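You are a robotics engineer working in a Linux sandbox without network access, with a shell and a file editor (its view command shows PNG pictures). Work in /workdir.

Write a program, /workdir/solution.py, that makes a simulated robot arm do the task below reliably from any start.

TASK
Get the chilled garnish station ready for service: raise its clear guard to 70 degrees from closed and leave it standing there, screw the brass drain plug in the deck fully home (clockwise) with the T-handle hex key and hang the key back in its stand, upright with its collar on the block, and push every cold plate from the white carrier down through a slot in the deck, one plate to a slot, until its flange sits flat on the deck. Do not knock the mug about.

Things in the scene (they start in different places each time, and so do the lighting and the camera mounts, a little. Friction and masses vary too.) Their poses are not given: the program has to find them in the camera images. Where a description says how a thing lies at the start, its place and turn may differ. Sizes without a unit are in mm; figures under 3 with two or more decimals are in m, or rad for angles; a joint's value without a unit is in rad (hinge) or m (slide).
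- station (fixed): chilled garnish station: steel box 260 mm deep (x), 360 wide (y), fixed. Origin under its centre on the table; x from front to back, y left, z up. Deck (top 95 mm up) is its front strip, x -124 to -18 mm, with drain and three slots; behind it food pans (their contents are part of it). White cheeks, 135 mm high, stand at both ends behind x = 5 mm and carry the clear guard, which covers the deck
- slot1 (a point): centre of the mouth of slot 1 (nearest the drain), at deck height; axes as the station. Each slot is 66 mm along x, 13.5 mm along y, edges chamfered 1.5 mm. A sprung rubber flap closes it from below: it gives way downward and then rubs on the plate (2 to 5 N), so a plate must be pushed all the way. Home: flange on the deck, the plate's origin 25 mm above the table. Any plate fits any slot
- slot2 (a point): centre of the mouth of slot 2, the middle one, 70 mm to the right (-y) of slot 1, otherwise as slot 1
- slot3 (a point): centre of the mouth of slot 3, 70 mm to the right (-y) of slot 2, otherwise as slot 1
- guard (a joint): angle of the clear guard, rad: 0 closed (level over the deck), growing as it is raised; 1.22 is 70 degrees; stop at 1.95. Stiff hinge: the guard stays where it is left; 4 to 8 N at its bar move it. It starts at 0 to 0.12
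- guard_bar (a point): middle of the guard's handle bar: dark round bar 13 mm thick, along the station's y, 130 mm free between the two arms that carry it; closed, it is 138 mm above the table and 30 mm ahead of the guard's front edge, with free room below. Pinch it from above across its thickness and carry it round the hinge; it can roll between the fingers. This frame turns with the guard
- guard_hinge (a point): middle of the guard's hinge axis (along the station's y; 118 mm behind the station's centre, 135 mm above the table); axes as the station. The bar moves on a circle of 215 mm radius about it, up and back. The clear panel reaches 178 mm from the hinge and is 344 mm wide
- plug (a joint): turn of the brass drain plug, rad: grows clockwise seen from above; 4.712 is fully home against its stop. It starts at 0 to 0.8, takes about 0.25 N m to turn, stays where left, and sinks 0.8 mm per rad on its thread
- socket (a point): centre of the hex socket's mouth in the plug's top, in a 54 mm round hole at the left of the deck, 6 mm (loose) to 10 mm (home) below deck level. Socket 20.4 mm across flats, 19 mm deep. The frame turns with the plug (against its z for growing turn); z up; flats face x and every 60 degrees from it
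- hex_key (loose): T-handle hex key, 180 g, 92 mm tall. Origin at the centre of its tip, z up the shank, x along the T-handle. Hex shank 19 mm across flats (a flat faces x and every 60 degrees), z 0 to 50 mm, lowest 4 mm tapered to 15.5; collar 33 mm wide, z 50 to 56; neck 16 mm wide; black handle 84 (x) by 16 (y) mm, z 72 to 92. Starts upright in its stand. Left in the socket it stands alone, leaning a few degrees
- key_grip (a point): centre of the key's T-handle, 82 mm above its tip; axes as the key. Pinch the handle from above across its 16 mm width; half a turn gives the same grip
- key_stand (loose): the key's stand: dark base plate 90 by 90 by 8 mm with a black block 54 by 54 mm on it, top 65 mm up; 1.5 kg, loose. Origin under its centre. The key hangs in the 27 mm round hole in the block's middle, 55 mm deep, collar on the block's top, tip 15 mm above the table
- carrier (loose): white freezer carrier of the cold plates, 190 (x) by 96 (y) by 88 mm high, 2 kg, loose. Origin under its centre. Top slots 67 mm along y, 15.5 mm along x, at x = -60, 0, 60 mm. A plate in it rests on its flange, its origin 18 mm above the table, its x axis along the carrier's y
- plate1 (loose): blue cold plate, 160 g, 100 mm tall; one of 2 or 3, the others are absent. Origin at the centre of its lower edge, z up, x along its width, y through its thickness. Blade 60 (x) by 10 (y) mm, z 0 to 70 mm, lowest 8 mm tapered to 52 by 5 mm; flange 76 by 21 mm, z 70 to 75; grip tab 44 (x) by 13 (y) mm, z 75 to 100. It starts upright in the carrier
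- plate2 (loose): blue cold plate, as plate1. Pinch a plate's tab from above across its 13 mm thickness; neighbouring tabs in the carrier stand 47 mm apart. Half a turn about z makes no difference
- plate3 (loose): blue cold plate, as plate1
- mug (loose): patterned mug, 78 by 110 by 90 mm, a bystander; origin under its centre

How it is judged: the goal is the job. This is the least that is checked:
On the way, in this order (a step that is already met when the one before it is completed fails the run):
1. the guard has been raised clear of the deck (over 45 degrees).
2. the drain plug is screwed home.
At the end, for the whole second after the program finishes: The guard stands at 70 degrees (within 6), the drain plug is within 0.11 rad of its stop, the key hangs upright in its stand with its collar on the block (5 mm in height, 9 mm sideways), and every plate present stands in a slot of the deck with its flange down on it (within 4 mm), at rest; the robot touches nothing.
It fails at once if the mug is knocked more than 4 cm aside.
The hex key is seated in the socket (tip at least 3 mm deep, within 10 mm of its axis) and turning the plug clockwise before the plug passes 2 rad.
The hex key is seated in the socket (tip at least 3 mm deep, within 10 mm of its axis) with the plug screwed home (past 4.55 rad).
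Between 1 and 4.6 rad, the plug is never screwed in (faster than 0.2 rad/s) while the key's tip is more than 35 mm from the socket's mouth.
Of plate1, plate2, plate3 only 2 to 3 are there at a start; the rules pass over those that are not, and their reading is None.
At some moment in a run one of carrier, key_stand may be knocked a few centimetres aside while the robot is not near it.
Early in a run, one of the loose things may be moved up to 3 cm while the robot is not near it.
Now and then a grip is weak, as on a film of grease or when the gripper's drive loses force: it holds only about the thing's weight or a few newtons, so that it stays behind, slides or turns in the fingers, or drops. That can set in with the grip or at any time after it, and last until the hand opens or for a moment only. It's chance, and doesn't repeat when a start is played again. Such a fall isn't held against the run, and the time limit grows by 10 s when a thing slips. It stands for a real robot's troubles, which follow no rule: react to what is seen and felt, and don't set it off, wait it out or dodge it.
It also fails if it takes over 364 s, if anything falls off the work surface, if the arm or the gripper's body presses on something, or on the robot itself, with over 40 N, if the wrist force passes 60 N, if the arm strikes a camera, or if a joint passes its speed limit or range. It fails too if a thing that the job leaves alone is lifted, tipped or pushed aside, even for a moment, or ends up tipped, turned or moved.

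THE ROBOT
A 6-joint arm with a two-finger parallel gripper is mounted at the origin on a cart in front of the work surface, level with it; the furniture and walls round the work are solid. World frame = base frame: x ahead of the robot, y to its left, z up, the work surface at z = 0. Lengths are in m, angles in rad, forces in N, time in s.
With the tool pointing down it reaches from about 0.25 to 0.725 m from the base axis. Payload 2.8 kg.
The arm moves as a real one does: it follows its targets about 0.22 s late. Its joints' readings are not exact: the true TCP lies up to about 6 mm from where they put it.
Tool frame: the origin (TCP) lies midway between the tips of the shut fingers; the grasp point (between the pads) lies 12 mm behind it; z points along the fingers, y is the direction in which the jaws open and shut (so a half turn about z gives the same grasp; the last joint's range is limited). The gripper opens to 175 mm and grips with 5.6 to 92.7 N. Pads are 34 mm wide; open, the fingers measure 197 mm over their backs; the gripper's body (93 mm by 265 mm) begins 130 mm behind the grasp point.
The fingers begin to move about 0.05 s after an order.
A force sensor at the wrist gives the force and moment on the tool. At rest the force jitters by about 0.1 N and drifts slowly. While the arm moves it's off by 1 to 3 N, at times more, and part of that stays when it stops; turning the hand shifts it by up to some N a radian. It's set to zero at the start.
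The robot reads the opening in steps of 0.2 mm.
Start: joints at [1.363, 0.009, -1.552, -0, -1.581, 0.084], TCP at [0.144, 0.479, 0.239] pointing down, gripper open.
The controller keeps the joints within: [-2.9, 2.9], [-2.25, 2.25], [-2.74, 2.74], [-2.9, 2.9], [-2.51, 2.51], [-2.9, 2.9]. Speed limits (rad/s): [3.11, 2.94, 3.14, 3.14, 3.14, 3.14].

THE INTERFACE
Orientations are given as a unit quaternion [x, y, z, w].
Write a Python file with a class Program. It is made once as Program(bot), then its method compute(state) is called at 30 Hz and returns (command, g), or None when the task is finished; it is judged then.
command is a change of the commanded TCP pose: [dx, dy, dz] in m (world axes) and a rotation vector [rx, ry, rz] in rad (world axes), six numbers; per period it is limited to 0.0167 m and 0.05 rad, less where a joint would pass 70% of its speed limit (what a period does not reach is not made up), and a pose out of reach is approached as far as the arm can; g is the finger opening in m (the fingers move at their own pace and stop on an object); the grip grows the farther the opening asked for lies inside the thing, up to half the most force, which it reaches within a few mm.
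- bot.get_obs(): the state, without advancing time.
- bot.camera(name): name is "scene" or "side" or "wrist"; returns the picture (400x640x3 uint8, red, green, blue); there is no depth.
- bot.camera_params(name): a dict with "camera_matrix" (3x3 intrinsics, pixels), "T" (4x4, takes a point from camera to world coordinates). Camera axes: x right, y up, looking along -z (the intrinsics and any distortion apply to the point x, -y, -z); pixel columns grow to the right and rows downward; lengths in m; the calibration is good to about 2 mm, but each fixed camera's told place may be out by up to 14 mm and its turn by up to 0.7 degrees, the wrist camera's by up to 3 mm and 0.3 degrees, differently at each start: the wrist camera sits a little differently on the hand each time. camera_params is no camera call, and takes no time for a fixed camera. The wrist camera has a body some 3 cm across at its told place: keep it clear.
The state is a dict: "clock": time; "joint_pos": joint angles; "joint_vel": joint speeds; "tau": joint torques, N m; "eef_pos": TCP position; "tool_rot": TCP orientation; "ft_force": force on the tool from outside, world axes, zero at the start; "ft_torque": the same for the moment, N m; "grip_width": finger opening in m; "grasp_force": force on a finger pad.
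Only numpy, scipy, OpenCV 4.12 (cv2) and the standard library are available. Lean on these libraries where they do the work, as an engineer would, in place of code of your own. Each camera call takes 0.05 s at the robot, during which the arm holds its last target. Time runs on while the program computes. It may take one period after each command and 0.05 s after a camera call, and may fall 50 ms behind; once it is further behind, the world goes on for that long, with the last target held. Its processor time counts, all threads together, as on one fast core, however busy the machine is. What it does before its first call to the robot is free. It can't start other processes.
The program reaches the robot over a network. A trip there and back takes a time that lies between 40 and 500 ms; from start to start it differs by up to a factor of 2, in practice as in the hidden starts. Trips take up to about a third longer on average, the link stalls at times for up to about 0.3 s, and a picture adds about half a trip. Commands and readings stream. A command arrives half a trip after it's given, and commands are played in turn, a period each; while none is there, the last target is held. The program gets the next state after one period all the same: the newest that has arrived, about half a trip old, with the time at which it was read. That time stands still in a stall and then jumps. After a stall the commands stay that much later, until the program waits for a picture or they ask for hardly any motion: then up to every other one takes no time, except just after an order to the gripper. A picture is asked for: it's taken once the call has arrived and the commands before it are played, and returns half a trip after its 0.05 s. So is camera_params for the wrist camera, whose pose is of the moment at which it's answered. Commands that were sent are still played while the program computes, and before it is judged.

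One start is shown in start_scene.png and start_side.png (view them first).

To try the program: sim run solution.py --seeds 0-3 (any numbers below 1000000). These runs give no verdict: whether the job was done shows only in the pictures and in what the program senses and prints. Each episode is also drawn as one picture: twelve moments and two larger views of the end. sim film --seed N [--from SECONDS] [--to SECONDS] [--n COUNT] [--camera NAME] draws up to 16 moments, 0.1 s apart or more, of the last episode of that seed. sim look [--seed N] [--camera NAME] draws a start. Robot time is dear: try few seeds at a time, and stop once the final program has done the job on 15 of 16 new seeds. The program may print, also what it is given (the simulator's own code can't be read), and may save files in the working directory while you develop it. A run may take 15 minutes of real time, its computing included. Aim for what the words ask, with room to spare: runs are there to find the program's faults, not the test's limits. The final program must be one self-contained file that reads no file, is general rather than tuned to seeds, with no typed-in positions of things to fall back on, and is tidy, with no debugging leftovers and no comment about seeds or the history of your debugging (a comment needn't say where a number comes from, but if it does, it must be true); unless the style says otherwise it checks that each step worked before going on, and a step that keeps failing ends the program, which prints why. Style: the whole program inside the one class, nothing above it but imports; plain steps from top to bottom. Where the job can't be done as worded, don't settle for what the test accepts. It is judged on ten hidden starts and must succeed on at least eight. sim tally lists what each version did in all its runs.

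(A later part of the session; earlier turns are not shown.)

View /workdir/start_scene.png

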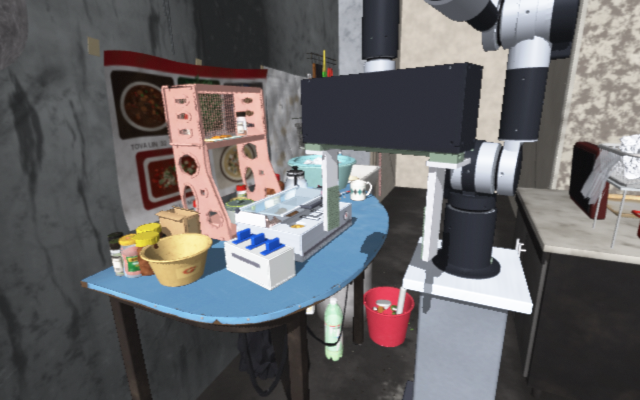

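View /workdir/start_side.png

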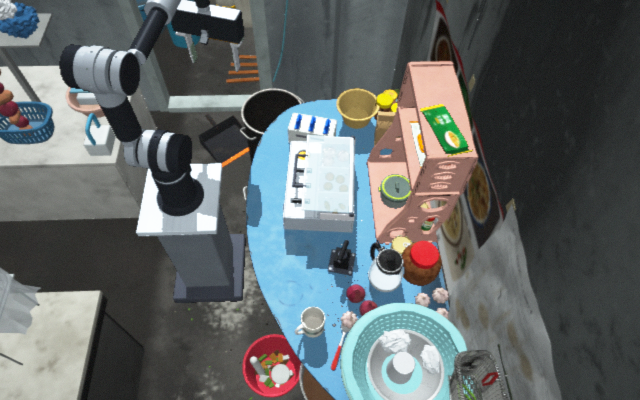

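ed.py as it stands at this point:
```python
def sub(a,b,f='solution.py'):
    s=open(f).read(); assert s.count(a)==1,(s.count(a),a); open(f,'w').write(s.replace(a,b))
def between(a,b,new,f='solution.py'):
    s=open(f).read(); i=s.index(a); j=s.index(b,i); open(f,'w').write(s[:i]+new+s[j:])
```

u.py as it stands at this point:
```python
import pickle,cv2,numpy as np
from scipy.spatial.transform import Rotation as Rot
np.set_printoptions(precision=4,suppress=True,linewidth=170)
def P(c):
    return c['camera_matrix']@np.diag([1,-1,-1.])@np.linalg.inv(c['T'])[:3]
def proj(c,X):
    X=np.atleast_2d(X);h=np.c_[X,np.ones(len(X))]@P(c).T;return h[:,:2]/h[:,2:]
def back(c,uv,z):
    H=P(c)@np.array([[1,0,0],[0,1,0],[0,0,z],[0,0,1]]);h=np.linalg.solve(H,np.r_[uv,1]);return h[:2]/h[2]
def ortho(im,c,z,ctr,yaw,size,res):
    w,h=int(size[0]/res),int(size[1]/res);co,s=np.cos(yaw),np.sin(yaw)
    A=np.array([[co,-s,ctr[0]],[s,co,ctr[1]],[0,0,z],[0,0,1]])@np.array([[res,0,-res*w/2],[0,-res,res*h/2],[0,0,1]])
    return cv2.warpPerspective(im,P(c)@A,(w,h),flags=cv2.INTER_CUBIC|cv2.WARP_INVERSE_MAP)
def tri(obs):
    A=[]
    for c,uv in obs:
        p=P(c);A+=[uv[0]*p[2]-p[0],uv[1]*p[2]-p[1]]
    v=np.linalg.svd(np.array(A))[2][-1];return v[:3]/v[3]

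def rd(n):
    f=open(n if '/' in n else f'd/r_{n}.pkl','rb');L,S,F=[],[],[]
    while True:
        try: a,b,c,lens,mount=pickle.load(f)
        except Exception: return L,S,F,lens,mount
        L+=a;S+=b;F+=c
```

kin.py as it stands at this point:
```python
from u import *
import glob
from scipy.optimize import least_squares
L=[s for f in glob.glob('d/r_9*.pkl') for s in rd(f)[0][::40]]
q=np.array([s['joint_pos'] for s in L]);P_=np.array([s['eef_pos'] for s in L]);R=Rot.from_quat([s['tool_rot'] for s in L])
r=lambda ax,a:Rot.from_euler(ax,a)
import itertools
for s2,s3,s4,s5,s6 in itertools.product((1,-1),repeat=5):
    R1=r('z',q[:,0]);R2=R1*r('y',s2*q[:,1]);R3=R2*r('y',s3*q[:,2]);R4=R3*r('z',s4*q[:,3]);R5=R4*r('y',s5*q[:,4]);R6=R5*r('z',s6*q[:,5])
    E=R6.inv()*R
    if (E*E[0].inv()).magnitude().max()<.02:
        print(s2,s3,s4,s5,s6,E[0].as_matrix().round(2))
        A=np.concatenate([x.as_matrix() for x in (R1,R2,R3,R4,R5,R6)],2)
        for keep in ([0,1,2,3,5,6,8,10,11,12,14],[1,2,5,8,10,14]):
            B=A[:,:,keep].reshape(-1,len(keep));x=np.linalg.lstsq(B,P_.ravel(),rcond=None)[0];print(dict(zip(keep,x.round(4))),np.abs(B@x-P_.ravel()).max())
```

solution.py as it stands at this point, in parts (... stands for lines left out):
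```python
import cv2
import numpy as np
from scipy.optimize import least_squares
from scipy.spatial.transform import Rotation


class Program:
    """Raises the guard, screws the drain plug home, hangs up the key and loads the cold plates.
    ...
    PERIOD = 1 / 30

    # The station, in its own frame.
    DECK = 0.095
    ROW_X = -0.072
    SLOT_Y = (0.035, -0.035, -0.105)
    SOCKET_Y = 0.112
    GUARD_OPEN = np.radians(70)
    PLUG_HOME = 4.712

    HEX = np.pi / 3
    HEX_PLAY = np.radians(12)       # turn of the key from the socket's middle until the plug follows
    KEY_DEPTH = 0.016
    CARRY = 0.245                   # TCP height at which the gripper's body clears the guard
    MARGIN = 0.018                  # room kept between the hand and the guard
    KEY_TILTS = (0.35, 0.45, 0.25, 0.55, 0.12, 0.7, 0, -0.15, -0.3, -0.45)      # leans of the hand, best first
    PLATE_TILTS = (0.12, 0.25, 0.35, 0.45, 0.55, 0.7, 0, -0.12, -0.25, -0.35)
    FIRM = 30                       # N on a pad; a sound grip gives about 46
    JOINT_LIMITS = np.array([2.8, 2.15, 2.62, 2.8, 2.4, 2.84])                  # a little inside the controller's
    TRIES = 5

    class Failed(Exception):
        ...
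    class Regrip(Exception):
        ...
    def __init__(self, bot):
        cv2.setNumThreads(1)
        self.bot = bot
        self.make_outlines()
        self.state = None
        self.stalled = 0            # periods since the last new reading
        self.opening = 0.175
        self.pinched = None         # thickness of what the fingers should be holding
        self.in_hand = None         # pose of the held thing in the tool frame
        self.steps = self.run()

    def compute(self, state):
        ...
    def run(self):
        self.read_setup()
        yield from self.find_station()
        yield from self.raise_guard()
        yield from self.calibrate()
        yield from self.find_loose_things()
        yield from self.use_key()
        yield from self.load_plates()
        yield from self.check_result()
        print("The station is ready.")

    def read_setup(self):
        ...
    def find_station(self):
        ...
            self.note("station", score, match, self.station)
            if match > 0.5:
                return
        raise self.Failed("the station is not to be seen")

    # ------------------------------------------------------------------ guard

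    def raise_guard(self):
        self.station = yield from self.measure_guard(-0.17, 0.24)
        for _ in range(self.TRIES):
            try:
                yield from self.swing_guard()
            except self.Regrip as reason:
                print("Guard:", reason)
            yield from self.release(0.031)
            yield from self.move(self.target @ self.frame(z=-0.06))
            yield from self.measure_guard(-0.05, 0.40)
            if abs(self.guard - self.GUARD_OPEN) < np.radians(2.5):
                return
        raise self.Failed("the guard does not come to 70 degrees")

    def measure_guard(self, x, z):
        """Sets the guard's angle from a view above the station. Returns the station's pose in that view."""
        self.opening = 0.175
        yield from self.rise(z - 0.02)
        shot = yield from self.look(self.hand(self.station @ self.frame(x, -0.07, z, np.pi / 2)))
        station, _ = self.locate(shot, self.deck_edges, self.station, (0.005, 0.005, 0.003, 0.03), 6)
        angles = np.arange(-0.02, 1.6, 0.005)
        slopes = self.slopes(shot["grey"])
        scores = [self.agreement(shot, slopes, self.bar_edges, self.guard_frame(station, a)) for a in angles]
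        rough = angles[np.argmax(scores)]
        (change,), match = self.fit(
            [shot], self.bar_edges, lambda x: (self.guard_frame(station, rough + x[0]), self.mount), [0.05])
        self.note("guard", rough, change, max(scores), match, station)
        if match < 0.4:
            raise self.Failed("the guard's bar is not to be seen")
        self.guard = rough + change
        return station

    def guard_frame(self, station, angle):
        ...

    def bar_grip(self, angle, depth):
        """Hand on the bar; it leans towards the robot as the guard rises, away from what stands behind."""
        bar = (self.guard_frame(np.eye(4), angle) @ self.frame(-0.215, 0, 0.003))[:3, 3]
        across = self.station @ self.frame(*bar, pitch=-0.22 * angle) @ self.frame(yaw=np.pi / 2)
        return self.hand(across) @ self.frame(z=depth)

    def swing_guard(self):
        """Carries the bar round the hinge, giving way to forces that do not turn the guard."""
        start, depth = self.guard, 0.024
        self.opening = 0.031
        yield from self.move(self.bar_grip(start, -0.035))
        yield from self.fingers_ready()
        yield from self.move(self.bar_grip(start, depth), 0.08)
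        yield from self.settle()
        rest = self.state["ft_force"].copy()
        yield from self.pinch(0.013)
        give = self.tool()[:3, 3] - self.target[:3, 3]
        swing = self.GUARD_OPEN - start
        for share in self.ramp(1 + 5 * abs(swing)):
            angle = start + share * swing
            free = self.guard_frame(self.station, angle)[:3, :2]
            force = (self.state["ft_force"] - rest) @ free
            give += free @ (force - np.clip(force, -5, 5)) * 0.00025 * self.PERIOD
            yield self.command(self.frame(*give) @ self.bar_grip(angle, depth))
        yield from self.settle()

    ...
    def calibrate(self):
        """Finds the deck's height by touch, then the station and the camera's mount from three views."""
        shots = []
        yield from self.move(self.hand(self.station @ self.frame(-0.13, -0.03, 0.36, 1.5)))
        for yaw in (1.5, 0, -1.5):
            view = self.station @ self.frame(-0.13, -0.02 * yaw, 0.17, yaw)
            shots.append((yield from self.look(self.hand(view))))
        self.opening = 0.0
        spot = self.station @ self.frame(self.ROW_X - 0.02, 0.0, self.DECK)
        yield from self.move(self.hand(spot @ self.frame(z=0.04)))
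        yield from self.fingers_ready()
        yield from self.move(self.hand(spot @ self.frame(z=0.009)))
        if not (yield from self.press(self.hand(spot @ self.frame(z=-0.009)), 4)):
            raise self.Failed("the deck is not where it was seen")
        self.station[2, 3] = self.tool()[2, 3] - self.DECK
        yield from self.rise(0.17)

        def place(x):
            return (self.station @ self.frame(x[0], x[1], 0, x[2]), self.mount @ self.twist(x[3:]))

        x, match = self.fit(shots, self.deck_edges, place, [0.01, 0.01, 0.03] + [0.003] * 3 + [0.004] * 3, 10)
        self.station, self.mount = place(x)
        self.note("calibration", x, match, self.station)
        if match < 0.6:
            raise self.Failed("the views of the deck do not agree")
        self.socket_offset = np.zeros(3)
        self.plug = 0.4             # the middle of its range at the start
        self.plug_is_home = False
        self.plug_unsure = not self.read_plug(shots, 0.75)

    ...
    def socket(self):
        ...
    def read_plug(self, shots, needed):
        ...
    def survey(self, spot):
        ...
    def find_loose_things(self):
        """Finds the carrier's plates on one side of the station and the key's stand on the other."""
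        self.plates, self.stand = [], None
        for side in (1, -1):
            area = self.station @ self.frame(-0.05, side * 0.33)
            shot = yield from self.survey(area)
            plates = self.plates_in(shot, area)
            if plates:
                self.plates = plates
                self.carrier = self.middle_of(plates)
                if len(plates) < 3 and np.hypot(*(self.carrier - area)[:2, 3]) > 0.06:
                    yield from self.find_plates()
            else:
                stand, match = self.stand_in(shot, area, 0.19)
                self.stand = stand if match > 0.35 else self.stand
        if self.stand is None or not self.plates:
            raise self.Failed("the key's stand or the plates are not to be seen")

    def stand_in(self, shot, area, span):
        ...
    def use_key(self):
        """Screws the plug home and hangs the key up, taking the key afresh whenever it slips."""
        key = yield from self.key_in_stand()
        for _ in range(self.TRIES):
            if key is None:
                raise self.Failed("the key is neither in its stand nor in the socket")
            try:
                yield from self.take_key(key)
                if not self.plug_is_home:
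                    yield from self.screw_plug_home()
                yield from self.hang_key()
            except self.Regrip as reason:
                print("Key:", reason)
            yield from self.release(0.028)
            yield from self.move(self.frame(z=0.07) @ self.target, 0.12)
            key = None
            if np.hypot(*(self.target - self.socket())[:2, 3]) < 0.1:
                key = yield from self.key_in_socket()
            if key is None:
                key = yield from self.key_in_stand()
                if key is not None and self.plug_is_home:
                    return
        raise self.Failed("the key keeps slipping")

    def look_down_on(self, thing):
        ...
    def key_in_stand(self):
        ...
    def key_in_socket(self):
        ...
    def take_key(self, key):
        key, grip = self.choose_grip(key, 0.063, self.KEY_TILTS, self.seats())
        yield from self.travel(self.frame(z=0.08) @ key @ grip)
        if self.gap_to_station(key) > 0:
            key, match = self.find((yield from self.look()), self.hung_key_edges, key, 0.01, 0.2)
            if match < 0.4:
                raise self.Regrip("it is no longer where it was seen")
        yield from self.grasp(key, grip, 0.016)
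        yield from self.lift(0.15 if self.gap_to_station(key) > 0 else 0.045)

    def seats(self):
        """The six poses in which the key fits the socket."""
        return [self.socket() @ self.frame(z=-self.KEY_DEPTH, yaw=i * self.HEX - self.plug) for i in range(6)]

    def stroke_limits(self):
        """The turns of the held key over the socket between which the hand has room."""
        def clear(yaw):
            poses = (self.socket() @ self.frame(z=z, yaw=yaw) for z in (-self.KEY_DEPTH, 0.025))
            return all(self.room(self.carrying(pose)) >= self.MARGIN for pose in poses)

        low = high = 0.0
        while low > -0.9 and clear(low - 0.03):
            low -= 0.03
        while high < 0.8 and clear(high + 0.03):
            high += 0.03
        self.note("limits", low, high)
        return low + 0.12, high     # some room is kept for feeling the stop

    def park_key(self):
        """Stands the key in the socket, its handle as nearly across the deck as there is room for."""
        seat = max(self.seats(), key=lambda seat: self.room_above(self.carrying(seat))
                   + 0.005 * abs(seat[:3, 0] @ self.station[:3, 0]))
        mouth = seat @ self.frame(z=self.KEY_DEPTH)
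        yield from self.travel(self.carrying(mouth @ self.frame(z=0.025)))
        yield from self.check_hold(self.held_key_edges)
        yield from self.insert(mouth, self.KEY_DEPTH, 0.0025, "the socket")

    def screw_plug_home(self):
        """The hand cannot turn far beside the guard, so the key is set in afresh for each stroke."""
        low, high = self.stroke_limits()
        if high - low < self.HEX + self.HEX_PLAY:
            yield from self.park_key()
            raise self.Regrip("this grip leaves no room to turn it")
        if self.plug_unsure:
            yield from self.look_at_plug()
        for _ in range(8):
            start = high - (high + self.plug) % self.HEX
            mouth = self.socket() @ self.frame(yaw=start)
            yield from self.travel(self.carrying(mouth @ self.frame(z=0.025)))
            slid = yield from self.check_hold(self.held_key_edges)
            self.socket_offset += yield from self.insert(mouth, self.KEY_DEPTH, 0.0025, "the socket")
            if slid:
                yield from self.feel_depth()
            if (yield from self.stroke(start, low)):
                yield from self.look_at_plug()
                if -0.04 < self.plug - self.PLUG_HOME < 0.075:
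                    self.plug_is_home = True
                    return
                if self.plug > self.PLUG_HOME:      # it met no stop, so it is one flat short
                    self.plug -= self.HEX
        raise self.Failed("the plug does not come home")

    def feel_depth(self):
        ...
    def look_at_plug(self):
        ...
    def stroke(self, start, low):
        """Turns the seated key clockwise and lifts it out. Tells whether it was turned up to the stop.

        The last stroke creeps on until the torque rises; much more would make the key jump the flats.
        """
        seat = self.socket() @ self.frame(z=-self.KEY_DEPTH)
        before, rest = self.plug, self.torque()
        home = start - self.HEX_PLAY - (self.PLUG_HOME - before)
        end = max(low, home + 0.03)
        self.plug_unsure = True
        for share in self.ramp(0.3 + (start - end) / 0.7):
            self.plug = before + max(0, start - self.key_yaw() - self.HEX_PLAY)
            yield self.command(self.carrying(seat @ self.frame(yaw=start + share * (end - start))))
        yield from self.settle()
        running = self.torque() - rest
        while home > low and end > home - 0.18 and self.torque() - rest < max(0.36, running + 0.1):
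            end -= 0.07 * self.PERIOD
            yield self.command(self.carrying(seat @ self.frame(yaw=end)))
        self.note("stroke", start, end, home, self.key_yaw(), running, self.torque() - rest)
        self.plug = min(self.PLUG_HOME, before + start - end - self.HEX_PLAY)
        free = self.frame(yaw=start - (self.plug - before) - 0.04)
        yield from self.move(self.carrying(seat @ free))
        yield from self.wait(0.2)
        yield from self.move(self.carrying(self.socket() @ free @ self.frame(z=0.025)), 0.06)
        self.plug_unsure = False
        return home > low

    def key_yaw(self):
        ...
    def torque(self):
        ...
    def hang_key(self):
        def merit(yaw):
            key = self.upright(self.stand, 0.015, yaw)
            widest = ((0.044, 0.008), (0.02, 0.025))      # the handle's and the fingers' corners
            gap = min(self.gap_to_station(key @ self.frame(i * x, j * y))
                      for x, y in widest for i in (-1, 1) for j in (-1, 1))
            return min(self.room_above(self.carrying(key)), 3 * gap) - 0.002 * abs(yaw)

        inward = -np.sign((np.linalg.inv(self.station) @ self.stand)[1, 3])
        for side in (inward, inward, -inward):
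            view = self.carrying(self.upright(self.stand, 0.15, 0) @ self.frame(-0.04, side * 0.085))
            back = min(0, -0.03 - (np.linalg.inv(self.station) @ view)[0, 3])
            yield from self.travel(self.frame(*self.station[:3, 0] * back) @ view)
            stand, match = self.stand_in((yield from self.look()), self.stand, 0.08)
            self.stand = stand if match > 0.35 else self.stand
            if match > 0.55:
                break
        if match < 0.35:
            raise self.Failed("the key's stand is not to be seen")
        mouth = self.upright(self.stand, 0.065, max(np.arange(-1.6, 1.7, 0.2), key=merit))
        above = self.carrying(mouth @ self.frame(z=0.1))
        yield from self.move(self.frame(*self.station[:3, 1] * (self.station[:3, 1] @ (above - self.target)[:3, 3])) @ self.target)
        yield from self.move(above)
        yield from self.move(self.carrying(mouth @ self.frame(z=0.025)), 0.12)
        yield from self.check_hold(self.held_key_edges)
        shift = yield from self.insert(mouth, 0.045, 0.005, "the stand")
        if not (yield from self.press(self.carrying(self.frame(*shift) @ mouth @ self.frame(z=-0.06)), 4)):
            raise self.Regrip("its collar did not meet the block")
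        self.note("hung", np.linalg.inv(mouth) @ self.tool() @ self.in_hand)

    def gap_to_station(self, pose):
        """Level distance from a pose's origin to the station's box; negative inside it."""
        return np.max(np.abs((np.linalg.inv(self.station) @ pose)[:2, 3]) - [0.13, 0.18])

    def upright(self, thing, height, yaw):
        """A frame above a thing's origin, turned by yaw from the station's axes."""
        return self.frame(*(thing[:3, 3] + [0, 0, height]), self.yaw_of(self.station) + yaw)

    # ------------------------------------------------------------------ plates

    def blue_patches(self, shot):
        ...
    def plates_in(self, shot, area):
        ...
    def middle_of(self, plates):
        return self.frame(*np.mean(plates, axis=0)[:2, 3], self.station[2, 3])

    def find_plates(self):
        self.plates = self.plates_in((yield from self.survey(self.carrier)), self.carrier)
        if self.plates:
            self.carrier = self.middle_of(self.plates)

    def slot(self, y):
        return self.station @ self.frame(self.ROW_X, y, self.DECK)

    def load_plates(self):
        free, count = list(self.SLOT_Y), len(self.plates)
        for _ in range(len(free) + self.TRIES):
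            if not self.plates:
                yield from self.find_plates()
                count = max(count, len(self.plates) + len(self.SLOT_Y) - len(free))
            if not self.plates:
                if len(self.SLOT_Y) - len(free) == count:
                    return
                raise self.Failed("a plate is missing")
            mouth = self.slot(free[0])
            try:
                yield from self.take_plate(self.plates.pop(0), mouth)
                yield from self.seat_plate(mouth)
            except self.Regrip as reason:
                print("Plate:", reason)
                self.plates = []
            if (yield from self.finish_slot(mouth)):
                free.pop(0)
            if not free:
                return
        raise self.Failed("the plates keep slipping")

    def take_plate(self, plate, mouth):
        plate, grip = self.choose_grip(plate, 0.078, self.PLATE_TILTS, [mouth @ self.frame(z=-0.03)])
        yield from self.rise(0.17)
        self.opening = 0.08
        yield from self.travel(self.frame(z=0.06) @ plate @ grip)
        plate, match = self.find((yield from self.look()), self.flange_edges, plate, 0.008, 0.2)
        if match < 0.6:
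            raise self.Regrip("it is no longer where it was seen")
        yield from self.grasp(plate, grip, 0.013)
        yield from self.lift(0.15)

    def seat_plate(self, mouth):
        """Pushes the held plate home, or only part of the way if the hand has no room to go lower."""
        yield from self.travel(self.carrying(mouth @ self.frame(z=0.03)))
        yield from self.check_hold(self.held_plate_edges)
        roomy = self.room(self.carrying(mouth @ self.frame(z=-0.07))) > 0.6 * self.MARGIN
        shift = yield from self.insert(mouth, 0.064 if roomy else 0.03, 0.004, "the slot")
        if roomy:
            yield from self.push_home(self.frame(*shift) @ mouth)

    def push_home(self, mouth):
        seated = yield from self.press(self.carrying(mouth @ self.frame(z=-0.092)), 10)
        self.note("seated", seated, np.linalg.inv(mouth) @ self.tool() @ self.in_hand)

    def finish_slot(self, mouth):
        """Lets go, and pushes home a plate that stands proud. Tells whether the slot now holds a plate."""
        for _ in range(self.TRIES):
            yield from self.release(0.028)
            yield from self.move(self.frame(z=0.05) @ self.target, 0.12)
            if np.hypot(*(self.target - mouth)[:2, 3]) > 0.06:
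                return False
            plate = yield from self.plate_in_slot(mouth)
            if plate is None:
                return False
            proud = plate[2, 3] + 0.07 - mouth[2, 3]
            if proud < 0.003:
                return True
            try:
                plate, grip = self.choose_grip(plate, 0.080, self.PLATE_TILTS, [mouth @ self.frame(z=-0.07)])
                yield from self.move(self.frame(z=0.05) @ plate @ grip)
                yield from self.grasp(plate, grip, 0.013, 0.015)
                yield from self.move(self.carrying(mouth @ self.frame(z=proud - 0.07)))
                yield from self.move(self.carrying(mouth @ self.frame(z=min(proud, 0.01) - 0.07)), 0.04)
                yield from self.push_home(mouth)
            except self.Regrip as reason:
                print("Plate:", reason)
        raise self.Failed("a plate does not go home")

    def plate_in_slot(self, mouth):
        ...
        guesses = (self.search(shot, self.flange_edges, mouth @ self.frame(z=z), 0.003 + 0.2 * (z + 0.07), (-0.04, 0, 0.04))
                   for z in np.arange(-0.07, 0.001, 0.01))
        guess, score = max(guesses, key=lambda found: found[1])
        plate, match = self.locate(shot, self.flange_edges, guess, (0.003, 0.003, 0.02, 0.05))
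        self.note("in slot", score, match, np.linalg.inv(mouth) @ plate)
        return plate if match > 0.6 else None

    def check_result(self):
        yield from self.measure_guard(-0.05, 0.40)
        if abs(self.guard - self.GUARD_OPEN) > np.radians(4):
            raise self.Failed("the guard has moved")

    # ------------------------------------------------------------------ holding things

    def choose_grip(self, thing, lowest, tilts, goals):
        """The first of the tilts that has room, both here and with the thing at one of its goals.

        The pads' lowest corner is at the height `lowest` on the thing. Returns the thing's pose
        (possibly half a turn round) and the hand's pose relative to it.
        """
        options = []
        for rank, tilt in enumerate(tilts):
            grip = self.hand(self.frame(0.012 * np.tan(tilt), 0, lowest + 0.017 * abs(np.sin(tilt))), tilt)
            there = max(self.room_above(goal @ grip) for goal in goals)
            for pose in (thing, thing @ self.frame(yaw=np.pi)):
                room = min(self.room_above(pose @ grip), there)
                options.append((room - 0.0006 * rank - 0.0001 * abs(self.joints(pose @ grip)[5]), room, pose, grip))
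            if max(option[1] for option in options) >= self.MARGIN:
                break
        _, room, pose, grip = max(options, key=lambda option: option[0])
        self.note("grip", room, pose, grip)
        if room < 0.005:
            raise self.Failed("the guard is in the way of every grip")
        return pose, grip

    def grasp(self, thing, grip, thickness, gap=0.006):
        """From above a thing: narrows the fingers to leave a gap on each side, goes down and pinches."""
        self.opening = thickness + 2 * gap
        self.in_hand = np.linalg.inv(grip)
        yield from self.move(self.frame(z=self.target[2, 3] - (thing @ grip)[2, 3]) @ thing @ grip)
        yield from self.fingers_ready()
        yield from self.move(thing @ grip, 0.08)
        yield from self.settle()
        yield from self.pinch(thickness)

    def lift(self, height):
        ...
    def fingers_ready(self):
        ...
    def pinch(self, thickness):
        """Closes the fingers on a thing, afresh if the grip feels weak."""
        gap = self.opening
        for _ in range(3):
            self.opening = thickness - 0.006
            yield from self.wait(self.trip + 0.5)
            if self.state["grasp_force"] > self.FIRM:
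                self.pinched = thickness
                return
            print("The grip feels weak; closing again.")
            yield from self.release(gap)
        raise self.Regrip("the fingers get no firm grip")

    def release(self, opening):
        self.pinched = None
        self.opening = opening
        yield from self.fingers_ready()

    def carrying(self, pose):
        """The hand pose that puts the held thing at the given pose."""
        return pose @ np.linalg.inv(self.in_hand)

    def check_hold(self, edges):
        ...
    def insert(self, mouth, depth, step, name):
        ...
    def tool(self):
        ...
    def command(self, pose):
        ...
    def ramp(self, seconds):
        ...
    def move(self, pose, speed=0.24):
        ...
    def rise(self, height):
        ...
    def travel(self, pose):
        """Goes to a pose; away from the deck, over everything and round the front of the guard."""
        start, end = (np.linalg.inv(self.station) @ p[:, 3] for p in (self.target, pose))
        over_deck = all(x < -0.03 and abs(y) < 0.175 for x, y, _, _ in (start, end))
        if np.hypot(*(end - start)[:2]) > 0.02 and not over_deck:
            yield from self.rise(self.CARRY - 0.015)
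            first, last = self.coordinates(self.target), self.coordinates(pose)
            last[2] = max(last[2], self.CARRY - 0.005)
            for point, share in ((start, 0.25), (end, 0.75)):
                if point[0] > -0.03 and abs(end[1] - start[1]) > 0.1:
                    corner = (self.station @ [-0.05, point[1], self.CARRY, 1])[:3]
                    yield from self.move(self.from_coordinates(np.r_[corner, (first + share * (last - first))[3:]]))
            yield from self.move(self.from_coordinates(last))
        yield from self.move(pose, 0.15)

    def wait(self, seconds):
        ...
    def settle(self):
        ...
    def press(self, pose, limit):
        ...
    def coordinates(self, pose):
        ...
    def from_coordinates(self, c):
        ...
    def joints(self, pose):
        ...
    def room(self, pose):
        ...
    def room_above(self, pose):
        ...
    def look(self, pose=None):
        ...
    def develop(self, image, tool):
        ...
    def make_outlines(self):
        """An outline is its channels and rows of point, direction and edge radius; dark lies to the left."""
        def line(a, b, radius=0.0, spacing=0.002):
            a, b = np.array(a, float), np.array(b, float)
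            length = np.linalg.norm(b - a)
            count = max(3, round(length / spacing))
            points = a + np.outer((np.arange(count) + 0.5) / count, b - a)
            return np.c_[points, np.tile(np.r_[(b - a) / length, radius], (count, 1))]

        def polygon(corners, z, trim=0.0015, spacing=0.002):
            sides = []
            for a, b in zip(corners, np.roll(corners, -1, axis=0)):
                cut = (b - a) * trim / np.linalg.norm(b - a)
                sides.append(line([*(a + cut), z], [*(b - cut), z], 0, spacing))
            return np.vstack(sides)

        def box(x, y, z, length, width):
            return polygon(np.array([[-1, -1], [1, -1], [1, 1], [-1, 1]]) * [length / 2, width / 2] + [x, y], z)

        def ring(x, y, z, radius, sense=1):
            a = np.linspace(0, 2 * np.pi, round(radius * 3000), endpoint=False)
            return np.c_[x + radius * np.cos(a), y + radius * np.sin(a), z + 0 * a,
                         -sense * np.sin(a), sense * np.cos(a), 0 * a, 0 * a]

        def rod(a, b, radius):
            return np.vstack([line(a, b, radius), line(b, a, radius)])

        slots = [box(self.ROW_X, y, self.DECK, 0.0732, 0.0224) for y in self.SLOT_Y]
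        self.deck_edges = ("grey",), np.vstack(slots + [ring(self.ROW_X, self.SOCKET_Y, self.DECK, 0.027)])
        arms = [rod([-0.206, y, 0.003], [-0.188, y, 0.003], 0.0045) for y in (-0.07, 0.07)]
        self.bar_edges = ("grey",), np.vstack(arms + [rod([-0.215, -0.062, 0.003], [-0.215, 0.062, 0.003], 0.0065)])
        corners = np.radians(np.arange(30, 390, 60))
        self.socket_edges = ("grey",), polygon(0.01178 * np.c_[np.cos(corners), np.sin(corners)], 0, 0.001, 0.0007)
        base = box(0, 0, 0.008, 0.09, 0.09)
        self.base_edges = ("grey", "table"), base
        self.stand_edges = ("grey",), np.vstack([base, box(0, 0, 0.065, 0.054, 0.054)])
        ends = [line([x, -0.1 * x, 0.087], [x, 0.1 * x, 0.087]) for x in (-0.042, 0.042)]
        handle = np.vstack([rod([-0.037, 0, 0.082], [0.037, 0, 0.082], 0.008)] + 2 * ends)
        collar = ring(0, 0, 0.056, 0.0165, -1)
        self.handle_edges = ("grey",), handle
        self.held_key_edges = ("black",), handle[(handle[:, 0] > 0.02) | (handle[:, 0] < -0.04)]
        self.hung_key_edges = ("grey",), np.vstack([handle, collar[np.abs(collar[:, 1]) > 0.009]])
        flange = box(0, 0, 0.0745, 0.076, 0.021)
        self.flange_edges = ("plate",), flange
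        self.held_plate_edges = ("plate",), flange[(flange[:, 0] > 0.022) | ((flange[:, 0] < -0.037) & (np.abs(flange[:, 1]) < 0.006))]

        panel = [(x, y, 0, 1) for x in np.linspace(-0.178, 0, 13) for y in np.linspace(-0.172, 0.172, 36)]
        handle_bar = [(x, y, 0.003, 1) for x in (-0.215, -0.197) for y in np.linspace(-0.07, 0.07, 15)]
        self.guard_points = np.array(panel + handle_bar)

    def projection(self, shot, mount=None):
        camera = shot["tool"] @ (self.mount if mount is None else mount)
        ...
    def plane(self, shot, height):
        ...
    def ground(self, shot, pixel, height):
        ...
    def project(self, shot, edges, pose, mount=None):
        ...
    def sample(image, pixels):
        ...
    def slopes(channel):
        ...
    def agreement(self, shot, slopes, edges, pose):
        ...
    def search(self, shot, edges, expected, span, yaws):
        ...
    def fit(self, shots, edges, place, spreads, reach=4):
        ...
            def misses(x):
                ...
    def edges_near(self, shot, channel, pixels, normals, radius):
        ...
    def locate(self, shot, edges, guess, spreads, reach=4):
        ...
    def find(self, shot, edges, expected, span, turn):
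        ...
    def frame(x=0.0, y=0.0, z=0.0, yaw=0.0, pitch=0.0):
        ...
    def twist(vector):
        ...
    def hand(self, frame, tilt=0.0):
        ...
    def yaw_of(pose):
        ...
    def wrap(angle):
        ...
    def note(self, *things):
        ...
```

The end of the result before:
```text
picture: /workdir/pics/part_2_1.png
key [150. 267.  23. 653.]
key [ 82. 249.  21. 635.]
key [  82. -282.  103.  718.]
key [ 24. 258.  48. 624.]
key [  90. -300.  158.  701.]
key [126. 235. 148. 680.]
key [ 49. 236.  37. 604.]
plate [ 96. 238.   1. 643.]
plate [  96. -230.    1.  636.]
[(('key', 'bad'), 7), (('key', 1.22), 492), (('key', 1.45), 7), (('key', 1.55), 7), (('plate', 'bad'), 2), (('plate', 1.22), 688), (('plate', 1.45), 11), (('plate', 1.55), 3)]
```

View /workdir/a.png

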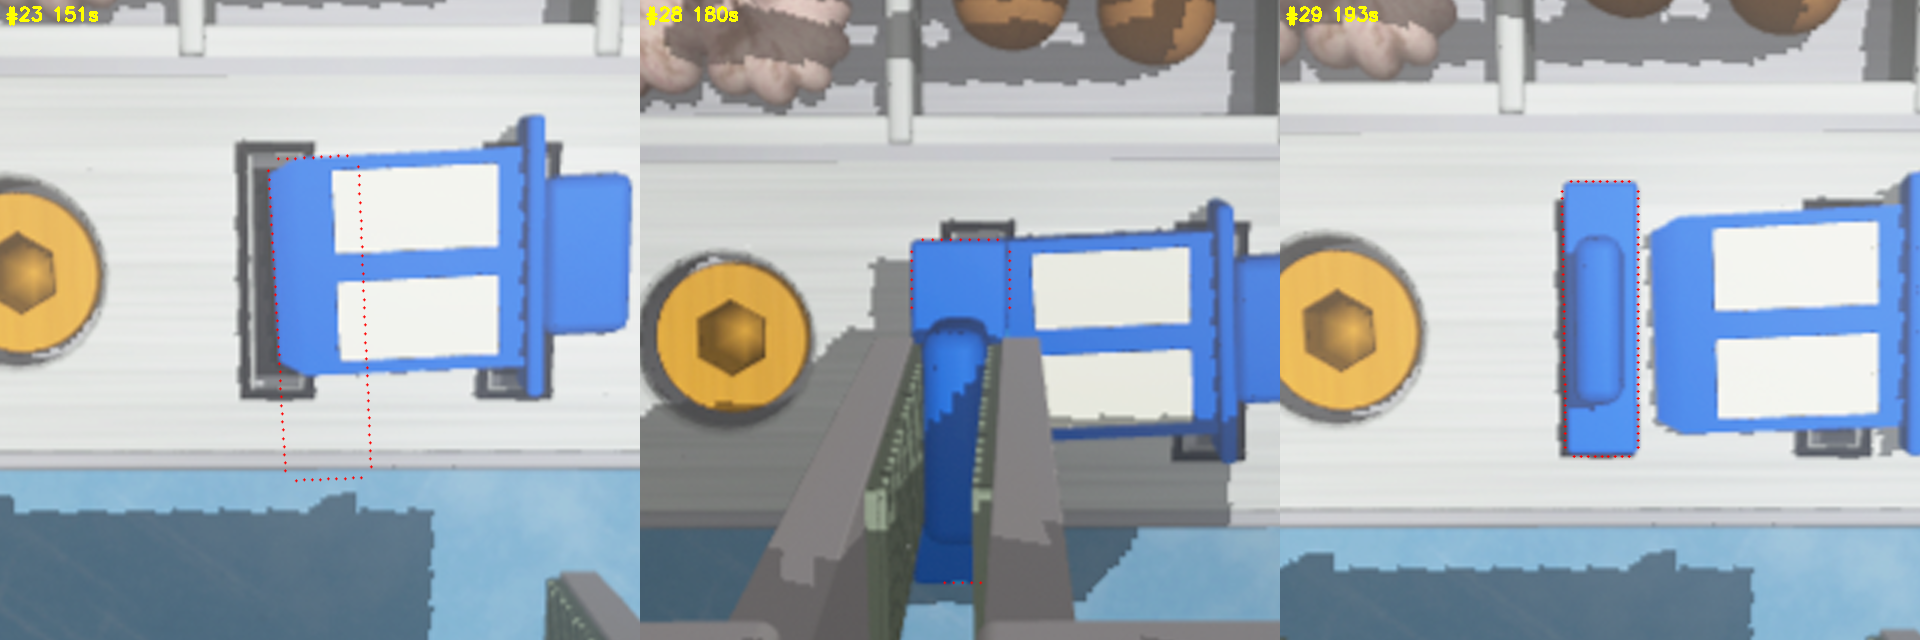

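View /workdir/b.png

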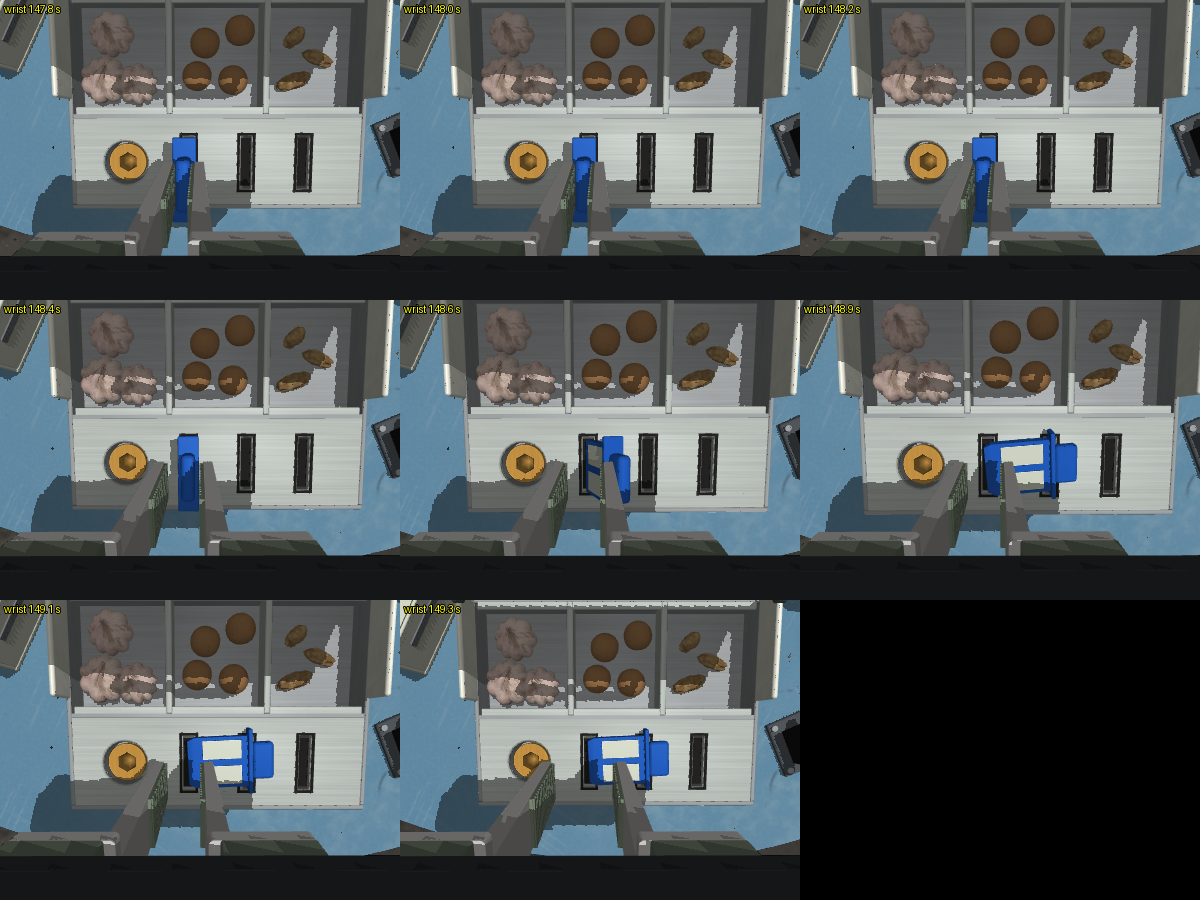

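```bash
cd /workdir; python3 - <<'E'
from ed import *
between("    KEY_TILTS =","    FIRM =","""    KEY_TILTS = (0.35, 0.45, 0.25, 0.55)    # leans of the hand, best first
    PLATE_TILTS = (0.12, 0.25, 0.35, 0.45, 0.55, 0)
""")
sub("    PLUG_HOME = 4.712\n","    GUARD_WIDE = np.radians(88)\n    PLUG_HOME = 4.712\n")
sub("        yield from self.raise_guard()\n","        self.station = yield from self.measure_guard(-0.17, 0.24)\n        yield from self.set_guard(self.GUARD_OPEN)\n")
between("    def raise_guard(self):","    def measure_guard",'''    def set_guard(self, goal):
        for _ in range(self.TRIES):
            if abs(self.guard - goal) < np.radians(2.5):
                return
            try:
                yield from self.swing_guard(goal)
            except self.Regrip as reason:
                print("Guard:", reason)
            yield from self.release()
            yield from self.move(self.target @ self.frame(z=-0.06))
            yield from self.measure_guard()
        raise self.Failed("the guard does not come to its angle")

''')
sub('''    def measure_guard(self, x, z):''','''    def measure_guard(self, x=-0.05, z=0.40):''')
sub('''        self.opening = 0.175
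        yield from self.rise(z - 0.02)
        shot = yield from self.look(self.hand(self.station @ self.frame(x, -0.07, z, np.pi / 2)))
''','''        view = self.hand(self.station @ self.frame(x, -0.07, z, np.pi / 2))
        if self.target[2, 3] < z - 0.08:        # rise in front of the guard
            yield from self.rise(self.CARRY)
            beside = (np.linalg.inv(self.station) @ self.target)[1, 3]
            yield from self.move(self.hand(self.station @ self.frame(-0.1, beside, z - 0.02, 0.8)))
        self.opening = 0.175
        shot = yield from self.look(view)
''')
sub("angles = np.arange(-0.02, 1.6, 0.005)","angles = np.arange(-0.02, 1.7, 0.005)")
sub('''        across = self.station @ self.frame(*bar, pitch=-0.22 * angle) @''','''        lean = 0.22 * angle + 0.7 * max(0, angle - self.GUARD_OPEN)
        across = self.station @ self.frame(*bar, pitch=-lean) @''')
sub("def swing_guard(self):","def swing_guard(self, goal):")
sub("start, depth = self.guard, 0.024","start, depth = self.guard, 0.024 if self.guard < 1 else 0.018")
sub("swing = self.GUARD_OPEN - start","swing = goal - start")
sub('''        yield from self.move(self.bar_grip(start, -0.035))
        yield from self.fingers_ready()
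''','''        yield from self.move(self.bar_grip(start, -0.045))
        yield from self.fingers_ready()
''')
sub('''        self.opening = 0.031
''','''        self.opening = self.gap = 0.031
''')
sub("        yield from self.check_result()\n","        yield from self.measure_guard()\n        yield from self.set_guard(self.GUARD_OPEN)\n")
between("    def check_result(self):","    # ---","")
sub("self.frame(-0.05, side * 0.33)","self.frame(y=side * 0.33)\n            area[0, 3] = 0.52       # the middle of the arm's reach")
# key
sub("yield from self.release(0.028)\n            yield from self.move(self.frame(z=0.07)","yield from self.release()\n            yield from self.move(self.frame(z=0.07)")
sub('''        key, grip = self.choose_grip(key, 0.063, self.KEY_TILTS, self.seats())
''','''        seat = self.socket() @ self.frame(z=-self.KEY_DEPTH)
        in_stand = self.gap_to_station(key) > 0
        if in_stand and not self.choose_grip(key, 0.063, self.KEY_TILTS, seat):
            yield from self.turn_key_in_stand(key, seat)
        key, grip = yield from self.plan_grip(key, 0.063, self.KEY_TILTS, seat)
''')
sub("        if self.gap_to_station(key) > 0:\n            key, match","        if in_stand:\n            key, match")
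sub("0.15 if self.gap_to_station(key) > 0 else","0.15 if in_stand else")
between("    def seats(self):","    def stroke_limits",'''    def turn_key_in_stand(self, key, seat):
        """Pinches the handle by its ends and turns it to where the usual grip has room, if that can be done."""
        turns = [turn for turn in (0.5, -0.5, 1.0, -1.0, 1.5, -1.5)
                 if self.choose_grip(key @ self.frame(yaw=turn), 0.063, self.KEY_TILTS, seat)]
        for turn, tilt, side in itertools.product(turns, (0, 0.25, 0.45), (1, -1)):
            grip = self.grip_at(0.066, tilt)
            sweep = [key @ self.frame(yaw=side * np.pi / 2 + yaw) for yaw in np.linspace(0, turn, 6)]
            if all(self.gap_to_station(pose, 0.02, 0.06) > 0.002 and self.room_above(pose @ grip) > self.TIGHT
                   for pose in sweep):
                yield from self.travel(self.frame(z=0.08) @ sweep[0] @ grip)
                yield from self.grasp(sweep[0], grip, 0.084)
                for pose in sweep:
                    yield from self.move(self.carrying(pose @ self.frame(z=0.003)))
                raise self.Regrip("turned in its stand to make room for the hand")

''')
sub("import cv2\n","import itertools\n\nimport cv2\n")
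sub("    KEY_TILTS =","    TIGHT = 0.010                   # the least room that is accepted\n    KEY_TILTS =")
between("    def park_key(self):","    def screw_plug_home","")
sub('''            yield from self.park_key()
            raise self.Regrip("this grip leaves no room to turn it")
''','''            raise self.Failed("there is no room to turn the key")
''')
between("            widest = ((0.044","            return min(self.room_above","            gap = min(self.gap_to_station(key, 0.044, 0.008), self.gap_to_station(key, 0.02, 0.025))\n")
sub("max(np.arange(-1.6, 1.7, 0.2), key=merit))\n","max(np.arange(-3, 3.1, 0.2), key=merit))\n        if self.room_above(self.carrying(mouth @ self.frame(z=-0.05))) < self.TIGHT / 2:\n            raise self.Failed(\"there is no room to hang the key up\")\n")
between("    def gap_to_station(","    def upright(",'''    def gap_to_station(self, pose, half_x=0.0, half_y=0.0):
        """Level distance from the corners of a rectangle round a pose to the station's box; negative inside it."""
        corners = np.array([[i * half_x, j * half_y, 0, 1] for i in (-1, 1) for j in (-1, 1)])
        corners = corners @ (np.linalg.inv(self.station) @ pose).T
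        return np.max(np.abs(corners[:, :2]) - [0.13, 0.18], axis=1).min()

''')
# plates
between("    def load_plates(self):","    def take_plate(",'''    def load_plates(self):
        """Fills the slots until a look at the carrier shows it empty and every plate is accounted for."""
        free, left = list(self.SLOT_Y), len(self.plates)
        for _ in range(len(free) + self.TRIES):
            for _ in range(2):
                if len(self.plates) < left or not self.plates:
                    yield from self.find_plates()
                    left = max(left, len(self.plates))
                    if not left:
                        return
            fallen = len(self.plates) < left
            slot_y = free[-1] if fallen else free[0]
            mouth = self.station @ self.frame(self.ROW_X, slot_y, self.DECK)
            try:
                if fallen:
                    yield from self.stand_plate_up((yield from self.find_fallen_plate()), mouth)
                else:
                    yield from self.take_plate(self.plates.pop(0), mouth)
                    yield from self.seat_plate(mouth)
            except self.Regrip as reason:
                print("Plate:", reason)
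                self.plates, self.lost_at = [], self.tool()
            if (yield from self.finish_slot(mouth)):
                free.remove(slot_y)
                left -= 1
            if not free:
                return
        raise self.Failed("the plates keep slipping")

''')
between("    def slot(self","    def load_plates","")
sub("self.choose_grip(plate, 0.078, self.PLATE_TILTS, [mouth @ self.frame(z=-0.03)])","yield from self.plan_grip(plate, 0.078, self.PLATE_TILTS, mouth @ self.frame(z=-0.07))")
sub("self.choose_grip(plate, 0.080, self.PLATE_TILTS, [mouth @ self.frame(z=-0.07)])","yield from self.plan_grip(plate, 0.080, self.PLATE_TILTS, mouth @ self.frame(z=-0.07))")
between("    def seat_plate(","    def push_home",'''    def seat_plate(self, mouth):
        yield from self.travel(self.carrying(mouth @ self.frame(z=0.035)))
        yield from self.check_hold(self.held_plate_edges)
        shift = yield from self.insert(mouth, 0.064, 0.004, "the slot")
        yield from self.push_home(self.frame(*shift) @ mouth)

''')
sub("yield from self.release(0.028)\n","yield from self.release()\n")
sub("    # ------------------------------------------------------------------ holding things",'''    def find_fallen_plate(self):
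        """The pose of a plate lying flat on the table, the carrier or the deck: x points to its tab, z up."""
        for spot in (self.lost_at, self.station @ self.frame(-0.1), self.carrier):
            shot = yield from self.survey(spot)
            found = []
            for centre, surface in itertools.product(self.blue_patches(shot), (0, 0.088, self.DECK)):
                height = self.station[2, 3] + surface + 0.0087
                near = self.frame(*self.ground(shot, centre, height), height)
                if (surface == self.DECK) == (self.gap_to_station(near) < 0):
                    found.append(self.find(shot, self.fallen_edges, near, 0.03, np.pi))
            lying, match = max(found, key=lambda option: option[1], default=(None, 0))
            if match > 0.55:
                shot = yield from self.look_down_on(lying)
                lying, match = self.find(shot, self.fallen_edges, lying, 0.008, 0.1)
            if match > 0.65:
                return lying
        raise self.Failed("a plate has fallen and does not lie flat where it can be seen")

    def stand_plate_up(self, lying, mouth):
        """Pinches a lying plate across its tab's width and sets it half-way into the slot, the hand nearly level."""
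        axes = np.array([[0, 0, 1, 0], [1, 0, 0, 0], [0, 1, 0, 0], [0, 0, 0, 1.0]])
        plate = lying @ self.frame(pitch=-self.LYING_SLOPE) @ self.frame(-0.05) @ axes
        grip = self.hand(self.frame(0, -0.006, 0.095, -np.pi / 2), 1.3)
        mouth = mouth @ self.frame(yaw=np.pi)
        if min(self.room_above(plate @ grip), self.room(mouth @ self.frame(z=0.02) @ grip)) < self.TIGHT:
            raise self.Failed("a plate has fallen where the hand cannot pick it up")
        self.opening = self.gap = 0.058
        self.in_hand = np.linalg.inv(grip)
        yield from self.travel(self.frame(z=0.145 - (plate @ grip)[2, 3]) @ plate @ grip)
        if (yield from self.press(plate @ grip, 5)) and self.tool()[2, 3] > (plate @ grip)[2, 3] + 0.004:
            raise self.Regrip("something is in the way of the fingers")
        yield from self.pinch(0.044)
        yield from self.move(self.frame(z=self.CARRY - self.target[2, 3]) @ self.target, 0.1)
        front = mouth @ self.frame(0.06, 0, 0.06) @ grip
        yield from self.travel(self.hand(self.frame(*front[:3, 3], self.coordinates(front)[3])))
        yield from self.move(front)
        yield from self.move(self.carrying(mouth @ self.frame(z=0.02)), 0.1)
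        yield from self.insert(mouth, 0.038, 0.004, "the slot")

    # ------------------------------------------------------------------ holding things''')
sub("    KEY_DEPTH = 0.016\n","    KEY_DEPTH = 0.016\n    LYING_SLOPE = 0.089             # a fallen plate rests on its flange and its blade\n")
sub('''        panel = [(x''','''        half = np.array([[0, -26], [8, -30], [70, -30], [70, -38], [75, -38], [75, -22], [100, -22]]) / 1000 - [0.05, 0]
        fallen = polygon(np.vstack([half, half[::-1] * [1, -1]]), 0)
        fallen[:, 2] = self.LYING_SLOPE * fallen[:, 0]
        self.fallen_edges = ("plate",), fallen

        panel = [(x''')
between("    def choose_grip(","    def grasp(",'''    def grip_at(self, lowest, tilt):
        """A hand pose relative to a thing, with the pads' lowest corner at the given height on it."""
        return self.hand(self.frame(0.012 * np.tan(tilt), 0, lowest + 0.017 * np.sin(tilt)), tilt)

    def choose_grip(self, thing, lowest, tilts, goal):
        """The first of the tilts that has room, both here and with the thing at its goal.

        Returns the thing's pose (possibly half a turn round) and the hand's pose relative to it, or None.
        """
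        ways_round = sorted((thing, thing @ self.frame(yaw=np.pi)), key=lambda pose: abs(self.joints(self.hand(pose))[5]))
        for needed, tilt, pose in itertools.product((self.MARGIN, self.TIGHT), tilts, ways_round):
            grip = self.grip_at(lowest, tilt)
            if self.room_above(pose @ grip) >= needed and self.room_above(goal @ grip) >= needed:
                self.note("grip", needed, pose, grip)
                return pose, grip
        return None

    def plan_grip(self, *wish):
        """As choose_grip, but opens the guard wider for the time being if nothing else makes room."""
        if not self.choose_grip(*wish) and self.guard < self.GUARD_WIDE - 0.1:
            print("Opening the guard wider for now, to make room for the hand.")
            yield from self.measure_guard()
            yield from self.set_guard(self.GUARD_WIDE)
        choice = self.choose_grip(*wish)
        if not choice:
            raise self.Failed("no grip clears the guard")
        return choice

''')
sub("        self.opening = thickness + 2 * gap\n","        self.opening = self.gap = thickness + 2 * gap\n")
sub("        gap = self.opening\n","")
sub("self.release(gap)","self.release()")
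sub('''    def release(self, opening):
        self.pinched = None
        self.opening = opening
''','''    def release(self):
        self.pinched = None
        self.opening = self.gap
''')
sub("        self.pinched = None         #","        self.gap = 0.03             # the opening with which the last thing was approached\n        self.pinched = None         #")
sub("        self.in_hand = None ","        self.lost_at = None         # where the hand was when a plate slipped\n        self.in_hand = None ")
sub("        free, left = list(self.SLOT_Y), len(self.plates)\n","        free, left = list(self.SLOT_Y), len(self.plates)\n        self.lost_at = self.carrier\n")
sub("        self.lost_at = None         # where the hand was when a plate slipped\n","")
sub("            yield from self.rise(self.CARRY - 0.015)\n","            yield from self.rise(self.CARRY - 0.015)\n")
E
cat > mc3.py <<'E'
from u import *
import solution,collections
p=solution.Program(None);L,S,F,p.lens,p.mount=rd('9595');p.socket_offset=np.zeros(3);p.plug=.4;p.trip=.2
def nothing(*a,**k):
    return False
    yield
for n in ('settle','wait','fingers_ready','pinch'): setattr(p,n,nothing)
def press(pose,l):
    yield from p.move(pose,.05); return False
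p.press=press
p.state=dict(grip_width=0,grasp_force=46,ft_force=np.zeros(3));p.tool=lambda:p.target
def follow(g,name):
    r=1;lim=-9;pq=p.joints(p.target);sp=0;res='done'
    try:
        for i,c in enumerate(g):
            q=p.joints(p.target);sp=max(sp,abs(q-pq).max()*30);pq=q;lim=max(lim,(abs(q)-p.JOINT_LIMITS).max(),.1+q[2])
            if i%3==0:
                J=p.JOINT_LIMITS;p.JOINT_LIMITS=J+9;x=p.room(p.target);r=min(r,x if x>-1 else 1);p.JOINT_LIMITS=J
    except (p.Regrip,p.Failed) as e: res=str(e)[:30]
    bad=r<.006 or lim>.04 or sp>2.05
    C[name,res,bool(bad)]+=1
    if bad: print(name,np.round([r,lim,sp],3),info)
    return res
rng=np.random.default_rng(1);C=collections.Counter()
for i in range(500):
    p.guard=1.22
    p.station=p.frame(rng.uniform(.5,.61),rng.uniform(-.11,.07),-.003,rng.uniform(-.15,.15))
    side=rng.choice([-1,1]);o=p.frame(rng.uniform(.41,.65),rng.uniform(.2,.40) if side>0 else -rng.uniform(.26,.43),-.003,rng.uniform(-3.14,3.14))
    r=np.linalg.inv(p.station)@o;info=np.r_[r[:2,3]*1e3,np.degrees(p.yaw_of(r)),np.hypot(*o[:2,3])*1e3].round()
    seat=p.socket()@p.frame(z=-.016);key=o@p.frame(z=.015)
    if p.gap_to_station(o)>.05 and np.hypot(*o[:2,3])<.725:
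        c=p.choose_grip(key,.063,p.KEY_TILTS,seat)
        p.target=p.hand(p.upright(o,.2,0)@p.frame(-.075))
        if c:
            follow(p.travel(p.frame(z=.08)@c[0]@c[1]),'key approach');p.in_hand=np.linalg.inv(c[1]);lo,hi=p.stroke_limits();C['range',round(np.arcsin(c[1][2,0]),2),bool(hi-lo>1.257)]+=1
        elif follow(p.turn_key_in_stand(key,seat),'spin')=='done':
            p.guard=p.GUARD_WIDE;C['wide',bool(p.choose_grip(key,.063,p.KEY_TILTS,seat))]+=1;p.guard=1.22
        if i%4==0:
            p.target=p.hand(p.upright(o,.2,0)@p.frame(-.075));p.look=lambda v:(yield from p.move(v)) ; 
            g=p.measure_guard();p.locate=lambda *a:(_ for _ in ()).throw(p.Failed('ok'));follow(g,'to guard')
    if i%4==0:
        ly=p.frame(rng.uniform(.38,.58),rng.uniform(-.35,.35),0,rng.uniform(-3.14,3.14));g=p.gap_to_station(ly)
        if g>.06 or (g<-.03 and (np.linalg.inv(p.station)@ly)[0,3]<-.04):
            ly[2,3]=.006+(.095 if g<0 else 0);r=np.linalg.inv(p.station)@ly;info=np.r_[r[:3,3]*1e3,np.degrees(p.yaw_of(r))].round()
            m=p.station@p.frame(p.ROW_X,-.105,.095);p.target=p.hand(p.upright(ly,.2-ly[2,3],0)@p.frame(-.075))
            def seq():
                yield from p.stand_plate_up(ly,m); yield from p.move(p.frame(z=.05)@p.target);yield from p.rise(.21);yield from p.move(p.hand(m@p.frame(-.075,0,.115)))
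            follow(seq(),'fallen')
for k,v in sorted(C.items(),key=str):print(k,v)
E
python3 mc3.py | tail -50
python3 - <<'E'
from u import *
import solution,time
p=solution.Program(None);L,S,F,p.lens,_=rd('9594')
for k in (23,24,26,29):
    p.mount=S[k][3];sh=p.develop(S[k][0],S[k][1]);t=time.time()
    for c in p.blue_patches(sh):
        for h in (.006,.101):
            s,m=p.find(sh,p.fallen_edges,p.frame(*p.ground(sh,c,h),h),.03,np.pi);print(k,c.round(),h,round(m,2),s[:3,3].round(4),round(p.yaw_of(s),2))
    print(time.time()-t)
E
```

```text
to guard [ 0.002 -0.491  1.136] [ 122. -236.  142.  710.]
('fallen', 'a plate has fallen where the h', False) 27
('fallen', 'done', False) 40
('key approach', 'done', False) 383
('range', np.float64(0.25), True) 13
('range', np.float64(0.35), True) 358
('range', np.float64(0.45), True) 7
('range', np.float64(0.55), True) 5
('spin', 'done', False) 3
('spin', 'turned in its stand to make ro', False) 18
('to guard', 'ok', False) 104
('to guard', 'ok', True) 1
('wide', False) 2
('wide', True) 1
23 [368. 109.] 0.006 0.37 [ 0.4374 -0.1242  0.006 ] -1.38
23 [368. 109.] 0.101 0.88 [ 0.4486 -0.1265  0.101 ] -1.38
2.7404227256774902
24 [313. 189.] 0.006 0.24 [0.6047 0.2334 0.006 ] -0.25
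24 [313. 189.] 0.101 0.22 [0.6146 0.2158 0.101 ] -0.35
24 [298. 231.] 0.006 0.25 [0.592  0.2005 0.006 ] -0.45
24 [298. 231.] 0.101 0.22 [0.5945 0.2231 0.101 ] 2.8
2.9940426349639893
26 [319. 166.] 0.006 0.28 [0.6045 0.2345 0.006 ] 2.73
26 [319. 166.] 0.101 0.24 [0.6146 0.217  0.101 ] -0.33
26 [305. 210.] 0.006 0.22 [0.5931 0.201  0.006 ] 2.91
26 [305. 210.] 0.101 0.24 [0.5944 0.2241 0.101 ] 2.81
26 [598. 295.] 0.006 0.35 [ 0.4284 -0.1956  0.006 ] -1.42
26 [598. 295.] 0.101 0.3 [ 0.4507 -0.1265  0.101 ] -1.38
4.576175928115845
29 [390. 110.] 0.006 0.35 [ 0.4567 -0.1425  0.006 ] -1.38
29 [390. 110.] 0.101 0.87 [ 0.4506 -0.1437  0.101 ] -1.39
29 [309. 109.] 0.006 0.26 [ 0.4302 -0.091   0.006 ] -3.11
29 [309. 109.] 0.101 0.3 [ 0.4427 -0.0946  0.101 ] 1.7
4.0875084400177
```

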